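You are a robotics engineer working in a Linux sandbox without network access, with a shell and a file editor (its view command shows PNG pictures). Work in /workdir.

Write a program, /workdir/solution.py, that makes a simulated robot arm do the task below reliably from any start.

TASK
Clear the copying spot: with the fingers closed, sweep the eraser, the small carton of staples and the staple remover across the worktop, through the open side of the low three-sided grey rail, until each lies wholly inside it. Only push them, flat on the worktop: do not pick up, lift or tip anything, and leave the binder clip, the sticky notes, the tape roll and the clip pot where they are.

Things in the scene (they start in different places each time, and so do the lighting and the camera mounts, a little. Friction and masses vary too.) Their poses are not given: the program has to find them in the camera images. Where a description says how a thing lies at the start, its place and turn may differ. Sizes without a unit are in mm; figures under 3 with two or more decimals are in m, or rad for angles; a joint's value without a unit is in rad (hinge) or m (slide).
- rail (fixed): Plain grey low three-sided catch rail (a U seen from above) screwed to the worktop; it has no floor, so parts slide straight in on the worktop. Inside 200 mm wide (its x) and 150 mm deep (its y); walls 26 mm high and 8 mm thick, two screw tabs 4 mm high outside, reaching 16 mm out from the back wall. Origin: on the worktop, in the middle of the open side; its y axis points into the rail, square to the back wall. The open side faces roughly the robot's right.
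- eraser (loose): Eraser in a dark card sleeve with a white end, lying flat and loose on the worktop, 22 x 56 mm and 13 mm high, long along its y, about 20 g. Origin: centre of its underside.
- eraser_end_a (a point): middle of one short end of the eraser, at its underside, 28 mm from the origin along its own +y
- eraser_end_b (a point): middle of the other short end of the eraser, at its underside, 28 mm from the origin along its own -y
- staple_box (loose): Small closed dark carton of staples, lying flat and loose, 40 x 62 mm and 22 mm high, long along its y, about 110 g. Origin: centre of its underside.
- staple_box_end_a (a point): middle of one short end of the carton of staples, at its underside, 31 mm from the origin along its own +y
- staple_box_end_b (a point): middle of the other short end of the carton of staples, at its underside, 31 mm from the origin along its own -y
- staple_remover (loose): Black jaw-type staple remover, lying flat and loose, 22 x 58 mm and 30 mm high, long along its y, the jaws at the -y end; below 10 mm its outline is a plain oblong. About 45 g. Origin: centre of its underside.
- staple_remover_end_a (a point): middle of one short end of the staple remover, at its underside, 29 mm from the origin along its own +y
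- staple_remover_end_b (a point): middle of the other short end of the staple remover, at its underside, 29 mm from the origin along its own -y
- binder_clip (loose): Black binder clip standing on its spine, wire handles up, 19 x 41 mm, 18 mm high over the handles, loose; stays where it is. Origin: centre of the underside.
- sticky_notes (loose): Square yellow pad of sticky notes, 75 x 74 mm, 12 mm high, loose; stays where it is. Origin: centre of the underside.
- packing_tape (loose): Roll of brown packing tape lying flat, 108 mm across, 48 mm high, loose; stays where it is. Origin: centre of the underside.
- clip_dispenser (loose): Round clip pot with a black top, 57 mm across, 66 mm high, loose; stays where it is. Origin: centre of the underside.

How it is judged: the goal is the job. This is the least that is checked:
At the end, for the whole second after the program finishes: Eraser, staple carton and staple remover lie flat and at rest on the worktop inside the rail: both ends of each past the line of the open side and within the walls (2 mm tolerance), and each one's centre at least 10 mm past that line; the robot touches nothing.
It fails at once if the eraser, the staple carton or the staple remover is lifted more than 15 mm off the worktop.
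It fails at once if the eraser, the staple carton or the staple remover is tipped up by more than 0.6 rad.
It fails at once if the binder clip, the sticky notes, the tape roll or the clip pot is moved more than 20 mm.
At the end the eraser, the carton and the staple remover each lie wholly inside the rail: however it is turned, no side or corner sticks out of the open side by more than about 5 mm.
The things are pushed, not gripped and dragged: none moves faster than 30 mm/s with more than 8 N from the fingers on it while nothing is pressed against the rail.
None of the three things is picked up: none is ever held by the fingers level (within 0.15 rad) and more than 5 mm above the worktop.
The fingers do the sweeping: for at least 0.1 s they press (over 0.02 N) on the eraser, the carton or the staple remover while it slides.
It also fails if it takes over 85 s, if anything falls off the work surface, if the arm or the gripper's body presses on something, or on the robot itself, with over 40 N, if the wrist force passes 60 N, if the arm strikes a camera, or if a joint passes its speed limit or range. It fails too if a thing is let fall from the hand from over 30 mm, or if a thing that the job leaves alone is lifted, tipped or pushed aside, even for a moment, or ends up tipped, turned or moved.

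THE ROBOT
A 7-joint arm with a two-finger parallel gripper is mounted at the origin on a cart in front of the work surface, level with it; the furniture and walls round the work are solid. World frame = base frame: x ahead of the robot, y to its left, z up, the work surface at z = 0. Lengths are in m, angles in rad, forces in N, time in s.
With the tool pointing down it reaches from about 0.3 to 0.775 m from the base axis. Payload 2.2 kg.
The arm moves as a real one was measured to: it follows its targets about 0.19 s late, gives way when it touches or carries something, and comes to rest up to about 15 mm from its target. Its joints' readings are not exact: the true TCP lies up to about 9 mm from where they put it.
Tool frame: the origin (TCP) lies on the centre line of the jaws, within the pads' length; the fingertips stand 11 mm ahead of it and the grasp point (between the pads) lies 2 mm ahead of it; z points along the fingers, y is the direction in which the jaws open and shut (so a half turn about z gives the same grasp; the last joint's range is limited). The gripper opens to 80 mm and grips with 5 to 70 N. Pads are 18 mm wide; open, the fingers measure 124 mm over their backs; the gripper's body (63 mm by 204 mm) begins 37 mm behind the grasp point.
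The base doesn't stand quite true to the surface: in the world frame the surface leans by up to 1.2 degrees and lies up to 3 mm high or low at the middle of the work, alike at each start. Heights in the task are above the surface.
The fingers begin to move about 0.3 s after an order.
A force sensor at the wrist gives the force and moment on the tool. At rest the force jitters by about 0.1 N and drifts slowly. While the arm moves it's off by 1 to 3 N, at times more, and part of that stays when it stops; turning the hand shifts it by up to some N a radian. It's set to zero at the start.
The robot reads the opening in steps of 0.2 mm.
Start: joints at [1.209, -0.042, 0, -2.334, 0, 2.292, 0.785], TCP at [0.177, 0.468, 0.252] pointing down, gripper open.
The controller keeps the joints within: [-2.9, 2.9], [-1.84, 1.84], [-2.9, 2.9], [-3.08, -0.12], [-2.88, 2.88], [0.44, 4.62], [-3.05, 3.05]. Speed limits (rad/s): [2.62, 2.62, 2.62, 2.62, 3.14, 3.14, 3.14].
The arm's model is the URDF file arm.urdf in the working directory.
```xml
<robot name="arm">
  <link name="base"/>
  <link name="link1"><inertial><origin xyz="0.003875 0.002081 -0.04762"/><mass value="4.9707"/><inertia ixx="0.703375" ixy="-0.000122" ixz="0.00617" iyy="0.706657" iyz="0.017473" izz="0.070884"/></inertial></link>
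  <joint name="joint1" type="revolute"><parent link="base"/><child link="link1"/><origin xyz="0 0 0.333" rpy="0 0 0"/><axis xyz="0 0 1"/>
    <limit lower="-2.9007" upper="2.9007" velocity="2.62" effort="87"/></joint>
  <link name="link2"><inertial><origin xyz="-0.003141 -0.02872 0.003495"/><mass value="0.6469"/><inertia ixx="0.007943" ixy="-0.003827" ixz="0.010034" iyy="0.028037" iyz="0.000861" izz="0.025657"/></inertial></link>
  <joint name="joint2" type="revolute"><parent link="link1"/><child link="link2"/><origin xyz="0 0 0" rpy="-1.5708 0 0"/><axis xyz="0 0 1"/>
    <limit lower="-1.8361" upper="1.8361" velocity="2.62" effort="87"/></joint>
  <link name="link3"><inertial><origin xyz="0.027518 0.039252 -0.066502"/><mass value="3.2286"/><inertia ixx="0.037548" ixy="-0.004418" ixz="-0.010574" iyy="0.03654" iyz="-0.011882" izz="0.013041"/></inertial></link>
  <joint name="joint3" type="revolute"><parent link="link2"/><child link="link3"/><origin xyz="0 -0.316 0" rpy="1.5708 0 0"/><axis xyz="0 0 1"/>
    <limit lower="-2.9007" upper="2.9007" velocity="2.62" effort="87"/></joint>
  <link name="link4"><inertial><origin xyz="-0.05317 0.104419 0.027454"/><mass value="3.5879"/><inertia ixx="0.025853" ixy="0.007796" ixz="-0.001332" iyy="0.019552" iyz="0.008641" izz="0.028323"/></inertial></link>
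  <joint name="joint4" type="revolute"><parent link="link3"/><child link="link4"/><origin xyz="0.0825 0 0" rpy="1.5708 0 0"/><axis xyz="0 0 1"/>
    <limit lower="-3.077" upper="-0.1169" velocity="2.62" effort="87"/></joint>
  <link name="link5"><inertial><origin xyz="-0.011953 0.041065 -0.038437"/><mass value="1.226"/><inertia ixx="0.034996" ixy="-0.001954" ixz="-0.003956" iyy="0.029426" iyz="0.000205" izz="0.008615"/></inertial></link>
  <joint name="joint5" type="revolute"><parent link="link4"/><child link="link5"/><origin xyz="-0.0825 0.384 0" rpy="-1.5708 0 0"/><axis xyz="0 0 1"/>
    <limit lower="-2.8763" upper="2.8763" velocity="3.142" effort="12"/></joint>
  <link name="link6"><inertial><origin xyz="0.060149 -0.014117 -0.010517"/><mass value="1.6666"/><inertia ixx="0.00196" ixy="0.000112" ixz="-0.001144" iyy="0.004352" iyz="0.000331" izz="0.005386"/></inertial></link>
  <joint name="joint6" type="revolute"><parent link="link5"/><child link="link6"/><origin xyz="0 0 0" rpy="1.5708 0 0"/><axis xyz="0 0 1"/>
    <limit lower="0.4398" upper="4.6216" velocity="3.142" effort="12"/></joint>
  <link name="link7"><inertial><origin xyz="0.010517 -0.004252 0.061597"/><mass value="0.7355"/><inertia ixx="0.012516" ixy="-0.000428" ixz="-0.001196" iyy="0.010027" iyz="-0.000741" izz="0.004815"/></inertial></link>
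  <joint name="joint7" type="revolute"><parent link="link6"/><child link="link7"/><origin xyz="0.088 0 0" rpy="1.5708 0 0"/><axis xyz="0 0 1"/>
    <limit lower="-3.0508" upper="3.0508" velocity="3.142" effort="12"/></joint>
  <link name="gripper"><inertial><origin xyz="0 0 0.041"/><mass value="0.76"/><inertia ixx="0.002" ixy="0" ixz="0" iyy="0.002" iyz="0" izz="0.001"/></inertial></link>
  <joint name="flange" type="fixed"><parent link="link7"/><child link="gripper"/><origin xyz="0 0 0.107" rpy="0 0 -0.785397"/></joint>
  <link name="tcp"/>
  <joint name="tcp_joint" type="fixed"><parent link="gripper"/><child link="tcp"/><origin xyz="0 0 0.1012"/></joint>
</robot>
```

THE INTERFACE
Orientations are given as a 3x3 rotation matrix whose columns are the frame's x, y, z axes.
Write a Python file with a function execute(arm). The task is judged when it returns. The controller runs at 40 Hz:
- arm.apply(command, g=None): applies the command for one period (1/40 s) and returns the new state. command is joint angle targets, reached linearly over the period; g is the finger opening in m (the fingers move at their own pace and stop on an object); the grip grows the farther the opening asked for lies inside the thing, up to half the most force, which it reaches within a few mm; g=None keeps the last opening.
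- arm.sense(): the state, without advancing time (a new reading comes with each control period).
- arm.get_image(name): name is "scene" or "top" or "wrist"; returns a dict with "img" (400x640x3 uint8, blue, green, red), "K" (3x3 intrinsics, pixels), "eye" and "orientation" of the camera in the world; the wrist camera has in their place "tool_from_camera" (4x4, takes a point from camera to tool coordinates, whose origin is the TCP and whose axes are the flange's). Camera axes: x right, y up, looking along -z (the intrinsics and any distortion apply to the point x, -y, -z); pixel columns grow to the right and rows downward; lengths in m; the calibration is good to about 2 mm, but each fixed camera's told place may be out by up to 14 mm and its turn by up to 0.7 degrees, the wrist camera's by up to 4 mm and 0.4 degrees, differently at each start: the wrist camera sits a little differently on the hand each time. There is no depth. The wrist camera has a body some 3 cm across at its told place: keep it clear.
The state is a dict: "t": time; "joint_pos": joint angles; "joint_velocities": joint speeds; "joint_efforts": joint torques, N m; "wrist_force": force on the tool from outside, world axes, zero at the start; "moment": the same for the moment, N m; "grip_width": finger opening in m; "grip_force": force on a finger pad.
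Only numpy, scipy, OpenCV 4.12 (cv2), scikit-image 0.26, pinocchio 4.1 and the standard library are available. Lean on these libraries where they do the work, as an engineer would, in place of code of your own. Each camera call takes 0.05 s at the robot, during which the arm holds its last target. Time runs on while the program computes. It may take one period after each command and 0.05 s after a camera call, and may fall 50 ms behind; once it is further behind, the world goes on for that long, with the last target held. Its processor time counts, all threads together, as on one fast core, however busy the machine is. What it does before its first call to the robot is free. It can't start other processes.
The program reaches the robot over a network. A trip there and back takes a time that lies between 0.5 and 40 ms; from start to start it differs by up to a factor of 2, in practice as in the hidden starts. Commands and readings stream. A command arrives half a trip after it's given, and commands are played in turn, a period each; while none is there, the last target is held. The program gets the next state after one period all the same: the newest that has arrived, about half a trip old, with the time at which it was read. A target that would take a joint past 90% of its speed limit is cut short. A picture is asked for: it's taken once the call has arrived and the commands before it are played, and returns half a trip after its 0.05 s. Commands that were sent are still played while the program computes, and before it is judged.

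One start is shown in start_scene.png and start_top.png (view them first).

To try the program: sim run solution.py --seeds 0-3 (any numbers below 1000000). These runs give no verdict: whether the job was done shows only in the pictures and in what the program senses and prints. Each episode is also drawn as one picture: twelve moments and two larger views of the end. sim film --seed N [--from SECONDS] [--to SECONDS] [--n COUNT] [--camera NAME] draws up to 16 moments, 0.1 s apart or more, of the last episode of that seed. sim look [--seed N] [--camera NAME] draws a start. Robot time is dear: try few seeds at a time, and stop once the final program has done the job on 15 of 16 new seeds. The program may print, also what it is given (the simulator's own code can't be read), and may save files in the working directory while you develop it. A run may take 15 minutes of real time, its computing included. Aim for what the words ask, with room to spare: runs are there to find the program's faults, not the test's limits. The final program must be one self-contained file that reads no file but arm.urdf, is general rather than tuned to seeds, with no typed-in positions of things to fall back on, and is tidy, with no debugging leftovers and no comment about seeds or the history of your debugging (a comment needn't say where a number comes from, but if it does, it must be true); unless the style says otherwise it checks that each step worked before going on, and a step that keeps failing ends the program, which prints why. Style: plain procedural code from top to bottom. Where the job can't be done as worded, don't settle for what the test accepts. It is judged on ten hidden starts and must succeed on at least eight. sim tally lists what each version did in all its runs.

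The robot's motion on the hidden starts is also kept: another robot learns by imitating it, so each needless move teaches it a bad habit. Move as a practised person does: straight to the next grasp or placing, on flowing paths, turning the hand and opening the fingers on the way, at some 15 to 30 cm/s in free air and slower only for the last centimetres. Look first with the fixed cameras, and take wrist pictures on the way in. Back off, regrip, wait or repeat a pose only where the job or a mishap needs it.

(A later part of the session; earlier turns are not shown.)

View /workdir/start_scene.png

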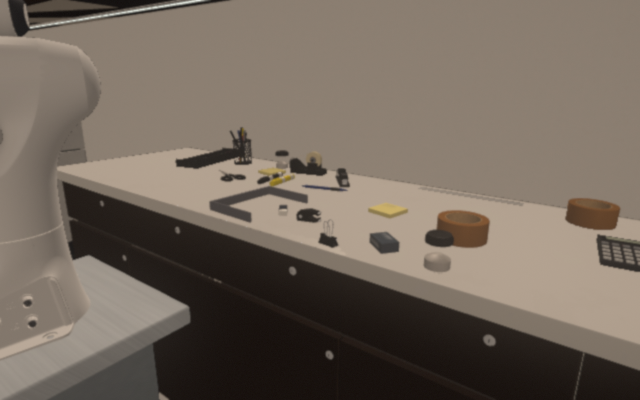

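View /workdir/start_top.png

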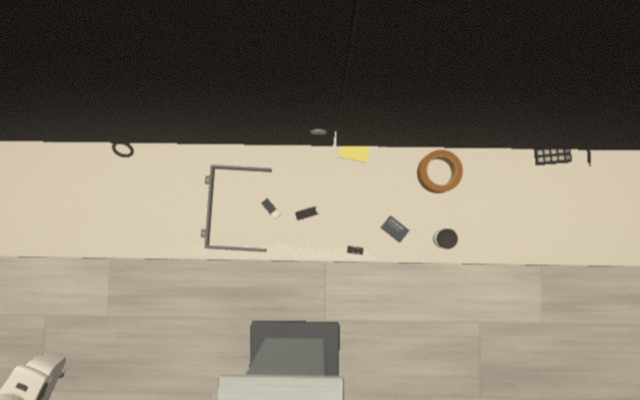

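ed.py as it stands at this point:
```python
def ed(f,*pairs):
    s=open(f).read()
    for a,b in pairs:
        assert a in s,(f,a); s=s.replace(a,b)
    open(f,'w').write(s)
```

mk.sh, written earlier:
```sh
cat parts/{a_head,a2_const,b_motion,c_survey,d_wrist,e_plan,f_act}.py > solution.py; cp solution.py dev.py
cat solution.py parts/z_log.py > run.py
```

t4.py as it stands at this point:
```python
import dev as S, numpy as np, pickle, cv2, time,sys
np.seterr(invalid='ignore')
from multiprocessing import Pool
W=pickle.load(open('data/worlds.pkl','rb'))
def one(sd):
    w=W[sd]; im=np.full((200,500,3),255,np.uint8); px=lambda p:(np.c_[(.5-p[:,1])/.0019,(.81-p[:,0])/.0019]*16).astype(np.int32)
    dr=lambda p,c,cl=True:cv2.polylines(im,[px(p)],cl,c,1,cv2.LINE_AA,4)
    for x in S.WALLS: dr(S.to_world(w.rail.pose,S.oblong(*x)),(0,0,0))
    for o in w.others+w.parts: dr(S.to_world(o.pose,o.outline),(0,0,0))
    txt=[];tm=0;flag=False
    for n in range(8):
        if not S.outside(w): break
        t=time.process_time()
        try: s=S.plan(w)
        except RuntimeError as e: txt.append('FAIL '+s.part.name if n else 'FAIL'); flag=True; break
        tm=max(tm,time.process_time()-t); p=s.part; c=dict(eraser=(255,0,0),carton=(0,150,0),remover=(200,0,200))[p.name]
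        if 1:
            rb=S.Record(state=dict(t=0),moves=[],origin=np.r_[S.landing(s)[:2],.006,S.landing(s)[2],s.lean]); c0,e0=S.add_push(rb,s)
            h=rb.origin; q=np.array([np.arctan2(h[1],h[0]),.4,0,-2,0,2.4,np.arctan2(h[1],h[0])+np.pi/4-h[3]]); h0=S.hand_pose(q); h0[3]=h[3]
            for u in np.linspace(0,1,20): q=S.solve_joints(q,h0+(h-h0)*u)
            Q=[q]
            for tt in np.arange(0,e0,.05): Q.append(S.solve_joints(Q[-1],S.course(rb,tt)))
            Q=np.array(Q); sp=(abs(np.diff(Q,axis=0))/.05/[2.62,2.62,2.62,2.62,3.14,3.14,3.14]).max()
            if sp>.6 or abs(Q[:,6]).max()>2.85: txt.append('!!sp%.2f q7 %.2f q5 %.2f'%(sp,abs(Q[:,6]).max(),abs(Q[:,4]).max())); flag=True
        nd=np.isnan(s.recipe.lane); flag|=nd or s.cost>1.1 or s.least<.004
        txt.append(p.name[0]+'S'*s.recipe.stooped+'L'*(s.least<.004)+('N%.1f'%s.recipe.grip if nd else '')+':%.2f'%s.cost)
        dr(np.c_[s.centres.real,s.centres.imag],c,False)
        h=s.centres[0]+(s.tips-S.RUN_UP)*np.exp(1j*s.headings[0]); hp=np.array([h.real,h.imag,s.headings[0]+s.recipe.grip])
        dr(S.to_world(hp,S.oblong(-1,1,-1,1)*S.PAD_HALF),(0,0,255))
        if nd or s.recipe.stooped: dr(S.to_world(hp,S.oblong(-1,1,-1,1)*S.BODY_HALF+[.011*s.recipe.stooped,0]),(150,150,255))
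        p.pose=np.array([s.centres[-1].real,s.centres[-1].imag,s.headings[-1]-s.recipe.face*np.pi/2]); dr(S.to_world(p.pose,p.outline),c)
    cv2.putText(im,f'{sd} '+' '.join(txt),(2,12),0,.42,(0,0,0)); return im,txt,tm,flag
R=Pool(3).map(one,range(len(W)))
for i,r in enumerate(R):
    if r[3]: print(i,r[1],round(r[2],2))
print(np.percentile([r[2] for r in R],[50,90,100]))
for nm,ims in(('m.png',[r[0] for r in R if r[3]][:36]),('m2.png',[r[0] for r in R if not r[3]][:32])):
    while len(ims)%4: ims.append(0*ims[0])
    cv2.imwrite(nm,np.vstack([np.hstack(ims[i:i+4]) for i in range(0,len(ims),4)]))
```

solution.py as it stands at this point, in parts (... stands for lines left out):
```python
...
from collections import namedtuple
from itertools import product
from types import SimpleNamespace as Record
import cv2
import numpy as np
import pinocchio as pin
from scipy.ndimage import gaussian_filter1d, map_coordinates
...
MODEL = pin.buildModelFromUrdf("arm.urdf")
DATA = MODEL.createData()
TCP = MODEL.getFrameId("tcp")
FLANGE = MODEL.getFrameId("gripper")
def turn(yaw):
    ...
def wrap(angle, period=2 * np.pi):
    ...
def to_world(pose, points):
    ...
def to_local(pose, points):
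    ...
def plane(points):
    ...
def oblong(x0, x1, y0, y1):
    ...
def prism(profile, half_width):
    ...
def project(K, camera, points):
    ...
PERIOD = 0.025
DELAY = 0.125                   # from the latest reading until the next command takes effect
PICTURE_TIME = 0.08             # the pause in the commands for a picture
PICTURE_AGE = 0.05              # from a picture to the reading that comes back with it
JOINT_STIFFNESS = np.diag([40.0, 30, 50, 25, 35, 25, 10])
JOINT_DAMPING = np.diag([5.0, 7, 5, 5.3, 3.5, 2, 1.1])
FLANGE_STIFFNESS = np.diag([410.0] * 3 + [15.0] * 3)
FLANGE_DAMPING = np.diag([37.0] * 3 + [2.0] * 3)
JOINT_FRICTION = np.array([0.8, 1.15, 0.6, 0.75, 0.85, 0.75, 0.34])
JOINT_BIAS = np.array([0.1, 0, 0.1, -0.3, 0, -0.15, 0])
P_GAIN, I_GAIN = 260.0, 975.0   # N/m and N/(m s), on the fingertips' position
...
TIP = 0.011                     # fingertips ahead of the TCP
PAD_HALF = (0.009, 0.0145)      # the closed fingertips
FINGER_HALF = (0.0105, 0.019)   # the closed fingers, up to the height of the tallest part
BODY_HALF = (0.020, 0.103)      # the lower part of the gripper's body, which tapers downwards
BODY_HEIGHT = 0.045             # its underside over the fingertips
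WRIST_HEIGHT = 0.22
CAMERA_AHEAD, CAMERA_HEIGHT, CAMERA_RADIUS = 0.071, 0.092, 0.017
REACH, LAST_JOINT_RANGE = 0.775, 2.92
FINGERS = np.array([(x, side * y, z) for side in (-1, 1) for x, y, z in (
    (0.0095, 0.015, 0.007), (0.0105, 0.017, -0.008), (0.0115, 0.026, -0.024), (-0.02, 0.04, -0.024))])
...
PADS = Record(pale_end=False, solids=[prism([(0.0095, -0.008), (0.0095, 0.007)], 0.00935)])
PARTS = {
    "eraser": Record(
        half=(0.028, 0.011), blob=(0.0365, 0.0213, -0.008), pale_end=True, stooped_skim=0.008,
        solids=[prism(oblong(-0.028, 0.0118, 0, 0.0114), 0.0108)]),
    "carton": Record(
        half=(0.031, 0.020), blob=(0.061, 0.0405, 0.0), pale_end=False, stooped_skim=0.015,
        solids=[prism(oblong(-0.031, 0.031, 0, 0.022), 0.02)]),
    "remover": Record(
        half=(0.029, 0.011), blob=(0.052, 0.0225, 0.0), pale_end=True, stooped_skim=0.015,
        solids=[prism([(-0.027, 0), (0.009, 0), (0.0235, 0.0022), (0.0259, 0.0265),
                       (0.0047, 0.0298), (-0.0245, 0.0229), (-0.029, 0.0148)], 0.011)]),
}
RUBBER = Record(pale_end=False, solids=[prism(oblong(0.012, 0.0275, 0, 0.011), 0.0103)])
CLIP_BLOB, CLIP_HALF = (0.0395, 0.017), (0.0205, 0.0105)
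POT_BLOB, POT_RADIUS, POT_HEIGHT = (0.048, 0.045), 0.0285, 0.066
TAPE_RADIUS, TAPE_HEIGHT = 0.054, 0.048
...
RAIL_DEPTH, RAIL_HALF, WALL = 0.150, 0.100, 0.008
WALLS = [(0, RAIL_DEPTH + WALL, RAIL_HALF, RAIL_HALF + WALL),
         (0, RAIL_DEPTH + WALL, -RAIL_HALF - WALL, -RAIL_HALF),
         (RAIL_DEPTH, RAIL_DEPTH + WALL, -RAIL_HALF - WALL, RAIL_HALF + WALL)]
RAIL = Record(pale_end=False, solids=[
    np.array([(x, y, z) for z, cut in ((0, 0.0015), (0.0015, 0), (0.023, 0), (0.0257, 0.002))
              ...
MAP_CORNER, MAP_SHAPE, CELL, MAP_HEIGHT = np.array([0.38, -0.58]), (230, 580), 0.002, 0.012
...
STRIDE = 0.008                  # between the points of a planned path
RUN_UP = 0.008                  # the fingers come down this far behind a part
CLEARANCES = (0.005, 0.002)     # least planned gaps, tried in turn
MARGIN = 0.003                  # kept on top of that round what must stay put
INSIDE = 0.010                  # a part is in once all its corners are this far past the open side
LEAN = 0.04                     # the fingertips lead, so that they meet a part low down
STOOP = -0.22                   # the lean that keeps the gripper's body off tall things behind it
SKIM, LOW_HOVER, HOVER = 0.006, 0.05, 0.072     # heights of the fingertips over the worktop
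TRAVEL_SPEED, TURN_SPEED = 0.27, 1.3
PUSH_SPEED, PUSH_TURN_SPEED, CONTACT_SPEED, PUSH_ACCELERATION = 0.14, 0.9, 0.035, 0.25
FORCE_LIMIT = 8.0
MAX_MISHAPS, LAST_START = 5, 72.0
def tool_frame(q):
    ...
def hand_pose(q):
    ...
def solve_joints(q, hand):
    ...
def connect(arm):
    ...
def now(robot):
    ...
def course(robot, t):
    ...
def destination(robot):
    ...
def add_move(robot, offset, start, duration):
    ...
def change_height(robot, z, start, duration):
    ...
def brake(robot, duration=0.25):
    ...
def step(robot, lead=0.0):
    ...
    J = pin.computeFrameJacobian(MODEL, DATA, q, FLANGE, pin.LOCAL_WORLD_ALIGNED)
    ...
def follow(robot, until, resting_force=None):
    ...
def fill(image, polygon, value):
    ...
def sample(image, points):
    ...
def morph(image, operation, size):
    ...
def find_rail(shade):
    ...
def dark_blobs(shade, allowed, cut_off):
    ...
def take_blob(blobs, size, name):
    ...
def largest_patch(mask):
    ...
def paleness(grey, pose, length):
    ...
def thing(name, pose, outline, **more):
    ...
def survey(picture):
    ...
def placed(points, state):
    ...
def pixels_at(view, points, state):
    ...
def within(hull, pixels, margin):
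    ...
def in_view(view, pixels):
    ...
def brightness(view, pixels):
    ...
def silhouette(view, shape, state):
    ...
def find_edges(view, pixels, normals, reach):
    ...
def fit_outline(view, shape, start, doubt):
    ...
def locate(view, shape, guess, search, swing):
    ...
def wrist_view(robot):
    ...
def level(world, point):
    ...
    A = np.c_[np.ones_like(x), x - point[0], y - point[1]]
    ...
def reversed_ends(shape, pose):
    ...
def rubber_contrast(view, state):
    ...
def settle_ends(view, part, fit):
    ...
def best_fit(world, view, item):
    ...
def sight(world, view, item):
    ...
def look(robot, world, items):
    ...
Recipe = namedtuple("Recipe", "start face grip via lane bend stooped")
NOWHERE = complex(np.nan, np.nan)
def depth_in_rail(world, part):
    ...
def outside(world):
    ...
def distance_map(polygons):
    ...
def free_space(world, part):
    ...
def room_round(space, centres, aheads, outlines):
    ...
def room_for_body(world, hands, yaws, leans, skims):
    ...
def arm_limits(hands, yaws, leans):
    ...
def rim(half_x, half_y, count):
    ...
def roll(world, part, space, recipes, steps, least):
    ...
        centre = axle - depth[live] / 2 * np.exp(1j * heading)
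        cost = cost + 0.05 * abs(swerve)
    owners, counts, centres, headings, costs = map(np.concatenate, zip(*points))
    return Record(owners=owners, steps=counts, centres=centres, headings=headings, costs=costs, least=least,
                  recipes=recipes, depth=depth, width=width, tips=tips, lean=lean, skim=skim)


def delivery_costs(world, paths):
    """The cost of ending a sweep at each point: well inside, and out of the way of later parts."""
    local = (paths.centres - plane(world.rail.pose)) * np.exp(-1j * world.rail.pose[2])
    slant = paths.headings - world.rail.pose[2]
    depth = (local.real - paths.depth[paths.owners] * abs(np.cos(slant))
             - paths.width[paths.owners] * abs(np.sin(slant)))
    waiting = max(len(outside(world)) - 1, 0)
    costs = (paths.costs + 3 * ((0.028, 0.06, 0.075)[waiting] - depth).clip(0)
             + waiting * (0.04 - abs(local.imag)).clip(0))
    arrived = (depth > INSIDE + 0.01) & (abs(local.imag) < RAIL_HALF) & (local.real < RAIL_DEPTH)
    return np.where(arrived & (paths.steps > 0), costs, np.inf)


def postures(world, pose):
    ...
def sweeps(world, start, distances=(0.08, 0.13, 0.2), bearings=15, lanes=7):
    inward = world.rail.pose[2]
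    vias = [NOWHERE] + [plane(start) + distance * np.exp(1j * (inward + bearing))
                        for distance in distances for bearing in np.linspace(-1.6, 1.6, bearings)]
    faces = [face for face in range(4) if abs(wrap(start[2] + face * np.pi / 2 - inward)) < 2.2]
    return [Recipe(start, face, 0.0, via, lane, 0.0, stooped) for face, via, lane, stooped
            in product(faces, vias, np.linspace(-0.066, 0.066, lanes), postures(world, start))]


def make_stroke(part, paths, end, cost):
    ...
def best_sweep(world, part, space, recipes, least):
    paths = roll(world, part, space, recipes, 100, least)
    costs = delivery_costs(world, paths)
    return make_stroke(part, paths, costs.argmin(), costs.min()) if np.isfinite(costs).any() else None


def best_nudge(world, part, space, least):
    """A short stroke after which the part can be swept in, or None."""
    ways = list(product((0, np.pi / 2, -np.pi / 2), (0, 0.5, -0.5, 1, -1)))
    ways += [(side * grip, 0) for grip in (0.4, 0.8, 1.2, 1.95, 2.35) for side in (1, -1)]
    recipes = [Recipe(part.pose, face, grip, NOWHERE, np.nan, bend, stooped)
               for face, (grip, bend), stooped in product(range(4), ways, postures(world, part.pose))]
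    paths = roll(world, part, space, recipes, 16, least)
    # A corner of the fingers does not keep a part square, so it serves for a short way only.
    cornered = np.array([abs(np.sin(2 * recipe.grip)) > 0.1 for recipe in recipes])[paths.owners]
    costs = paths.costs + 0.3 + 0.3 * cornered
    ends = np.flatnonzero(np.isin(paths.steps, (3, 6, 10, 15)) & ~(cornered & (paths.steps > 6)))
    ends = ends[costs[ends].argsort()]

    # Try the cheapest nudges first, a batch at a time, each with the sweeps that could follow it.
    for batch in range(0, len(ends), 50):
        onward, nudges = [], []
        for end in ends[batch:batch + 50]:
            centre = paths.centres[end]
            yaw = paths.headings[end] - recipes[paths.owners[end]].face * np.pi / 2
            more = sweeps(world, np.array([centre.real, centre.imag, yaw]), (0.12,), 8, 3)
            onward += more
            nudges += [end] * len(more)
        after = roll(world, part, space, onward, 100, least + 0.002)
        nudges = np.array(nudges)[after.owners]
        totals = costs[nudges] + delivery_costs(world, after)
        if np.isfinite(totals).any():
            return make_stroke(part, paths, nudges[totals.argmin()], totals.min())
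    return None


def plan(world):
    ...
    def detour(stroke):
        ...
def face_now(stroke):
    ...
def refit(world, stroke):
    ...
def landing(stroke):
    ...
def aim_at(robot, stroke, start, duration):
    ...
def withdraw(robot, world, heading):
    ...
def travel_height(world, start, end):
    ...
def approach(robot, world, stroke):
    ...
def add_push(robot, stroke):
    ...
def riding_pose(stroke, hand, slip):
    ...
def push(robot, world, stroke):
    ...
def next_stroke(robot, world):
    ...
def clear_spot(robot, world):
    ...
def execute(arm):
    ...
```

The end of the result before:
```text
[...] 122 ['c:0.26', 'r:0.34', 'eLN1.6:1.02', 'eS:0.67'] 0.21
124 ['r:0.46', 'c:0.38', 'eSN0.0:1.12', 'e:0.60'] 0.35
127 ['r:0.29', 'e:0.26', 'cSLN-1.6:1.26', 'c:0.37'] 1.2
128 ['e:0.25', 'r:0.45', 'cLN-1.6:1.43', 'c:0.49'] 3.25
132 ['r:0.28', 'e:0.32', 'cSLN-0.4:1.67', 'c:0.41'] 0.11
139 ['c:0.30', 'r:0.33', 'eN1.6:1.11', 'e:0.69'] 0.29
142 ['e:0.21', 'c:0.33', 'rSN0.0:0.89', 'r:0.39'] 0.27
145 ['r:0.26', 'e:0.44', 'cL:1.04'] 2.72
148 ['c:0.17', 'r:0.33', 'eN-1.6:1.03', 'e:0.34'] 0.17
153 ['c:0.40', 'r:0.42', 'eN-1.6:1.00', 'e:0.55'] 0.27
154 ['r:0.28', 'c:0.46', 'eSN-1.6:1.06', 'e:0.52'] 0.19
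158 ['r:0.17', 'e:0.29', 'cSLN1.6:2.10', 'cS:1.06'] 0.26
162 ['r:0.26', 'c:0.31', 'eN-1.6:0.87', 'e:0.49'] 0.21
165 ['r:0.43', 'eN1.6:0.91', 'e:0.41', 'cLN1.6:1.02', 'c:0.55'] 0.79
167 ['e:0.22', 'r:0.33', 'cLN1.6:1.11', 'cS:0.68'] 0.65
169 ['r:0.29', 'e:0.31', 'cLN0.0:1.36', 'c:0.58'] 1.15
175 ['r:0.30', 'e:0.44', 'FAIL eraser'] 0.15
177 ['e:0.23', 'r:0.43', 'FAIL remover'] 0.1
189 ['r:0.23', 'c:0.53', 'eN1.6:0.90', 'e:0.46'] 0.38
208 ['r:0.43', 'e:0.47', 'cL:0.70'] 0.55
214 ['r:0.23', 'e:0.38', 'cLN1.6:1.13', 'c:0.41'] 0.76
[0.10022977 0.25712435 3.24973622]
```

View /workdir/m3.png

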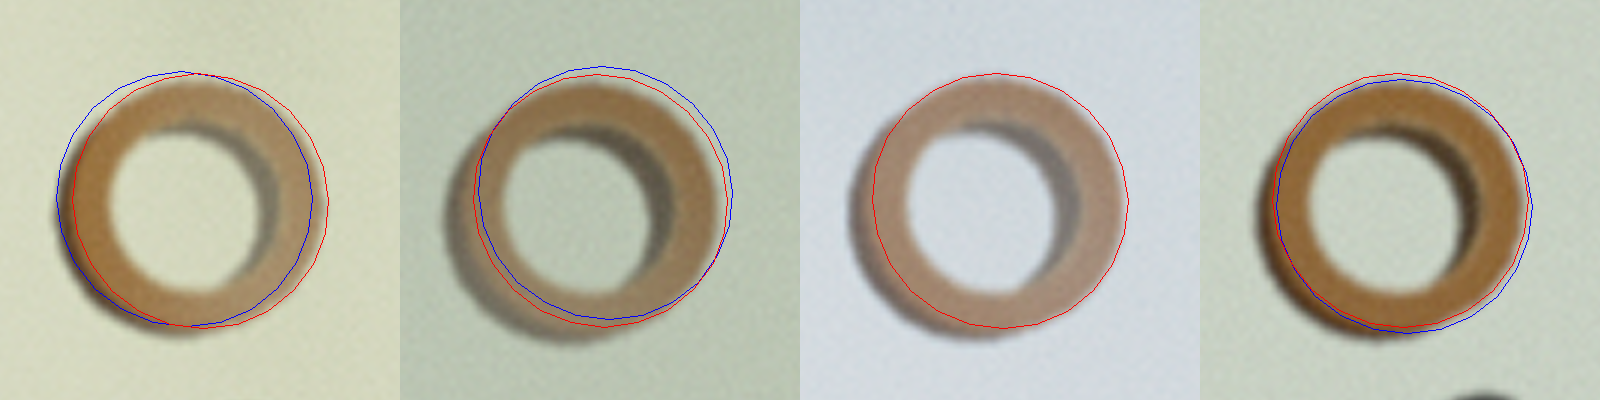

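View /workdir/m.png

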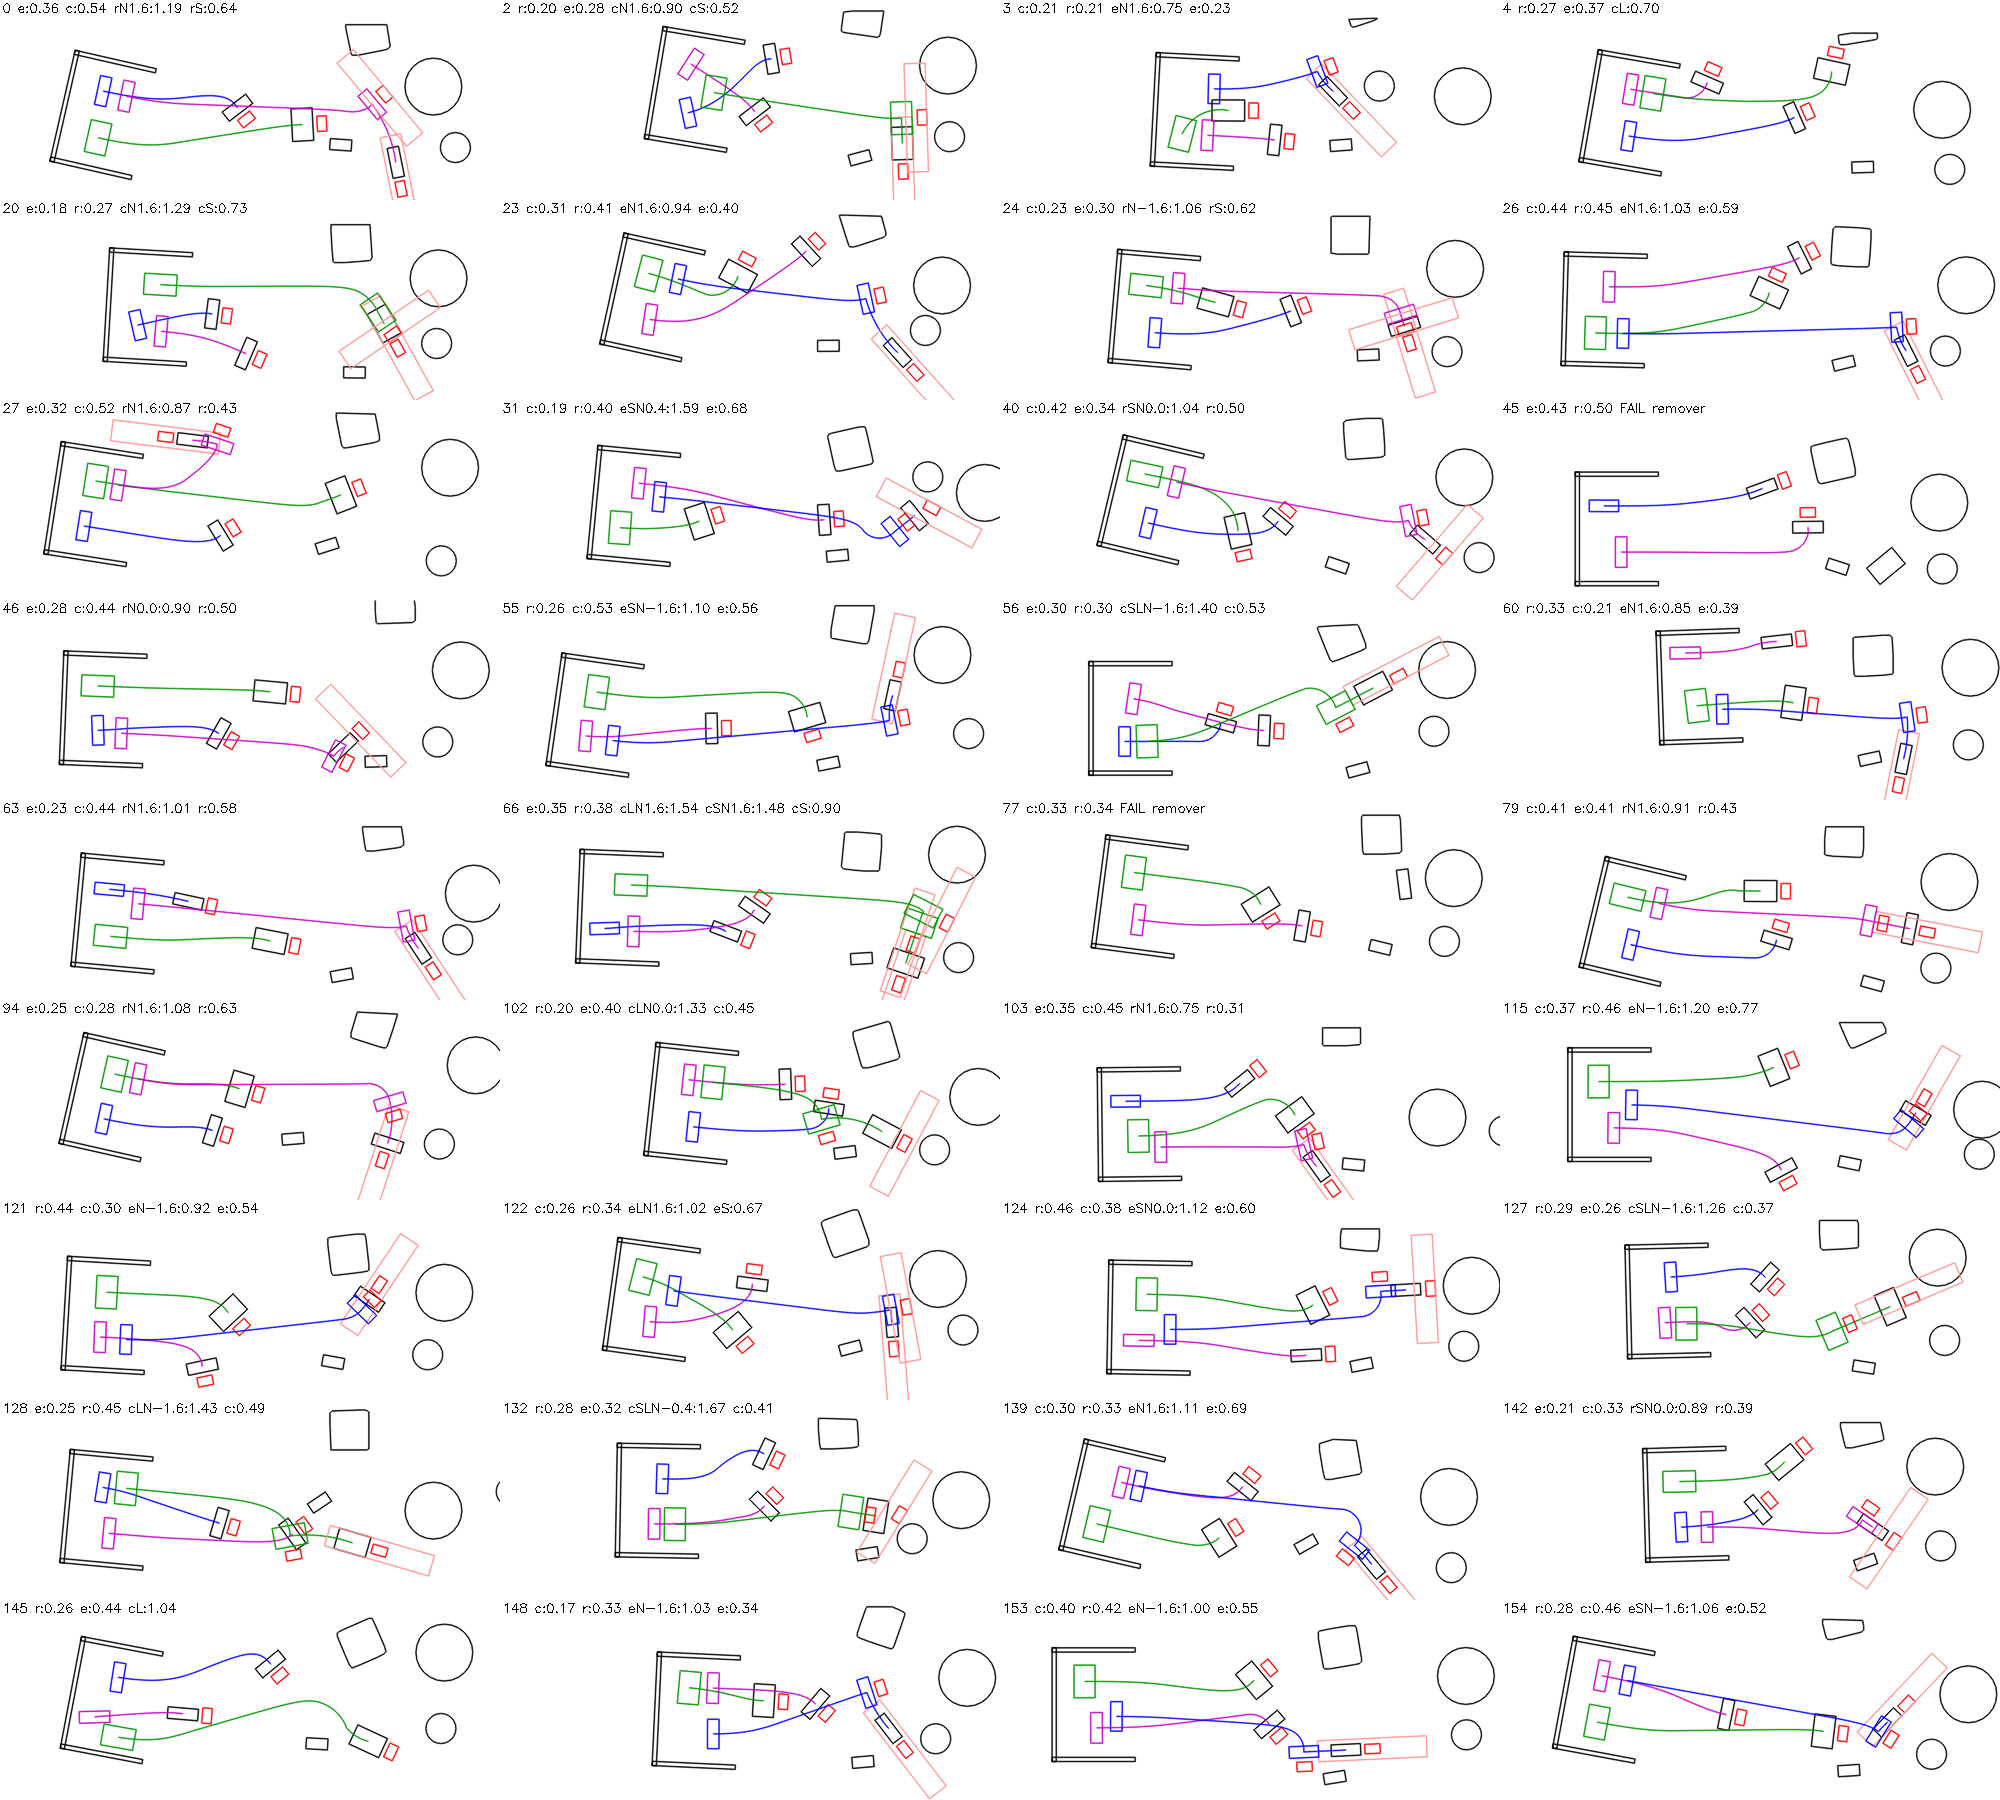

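```bash
cd /workdir; python3 - <<'E'
from ed import ed
ed('solution.py',("np.linspace(-0.066, 0.066, lanes)","np.linspace(-0.058, 0.058, lanes)"),
("def delivery_costs(world, paths):","def delivery_costs(world, part, paths):"),("delivery_costs(world, paths)","delivery_costs(world, part, paths)"),("delivery_costs(world, after)","delivery_costs(world, part, after)"),
("""    waiting = max(len(outside(world)) - 1, 0)
    costs = (paths.costs + 3 * ((0.028, 0.06, 0.075)[waiting] - depth).clip(0)
             + waiting * (0.04 - abs(local.imag)).clip(0))
""","""    waiting = [2 * other.shape.half[1] + 0.008 for other in outside(world) if other is not part]
    wanted = min(0.028 + sum(waiting), 0.078)
    costs = paths.costs + 3 * (wanted - depth).clip(0) + len(waiting) * (0.04 - abs(local.imag)).clip(0)
"""))
E
bash mk.sh; OMP_NUM_THREADS=1 python3 t4.py | grep -E "L|!!|^\[|N.*N"; sed 's/flag|=nd or s.cost>1.1 or/flag|=/' t4.py > t4b.py; OMP_NUM_THREADS=1 python3 t4b.py >/dev/null
```

View /workdir/m.png

```text
66 ['e:0.36', 'r:0.40', 'cLN1.6:1.48', 'cSL:1.08'] 0.41
77 ['c:0.34', 'r:0.34', 'FAIL remover'] 0.08
122 ['c:0.26', 'r:0.34', 'eLN1.6:1.04', 'eS:0.67'] 0.2
132 ['r:0.29', 'e:0.34', 'cSLN-0.4:1.28', 'c:0.37'] 0.06
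158 ['r:0.18', 'e:0.33', 'FAIL eraser'] 0.05
177 ['e:0.23', 'r:0.45', 'FAIL remover'] 0.14
[0.09139271 0.17362721 0.40599318]
```

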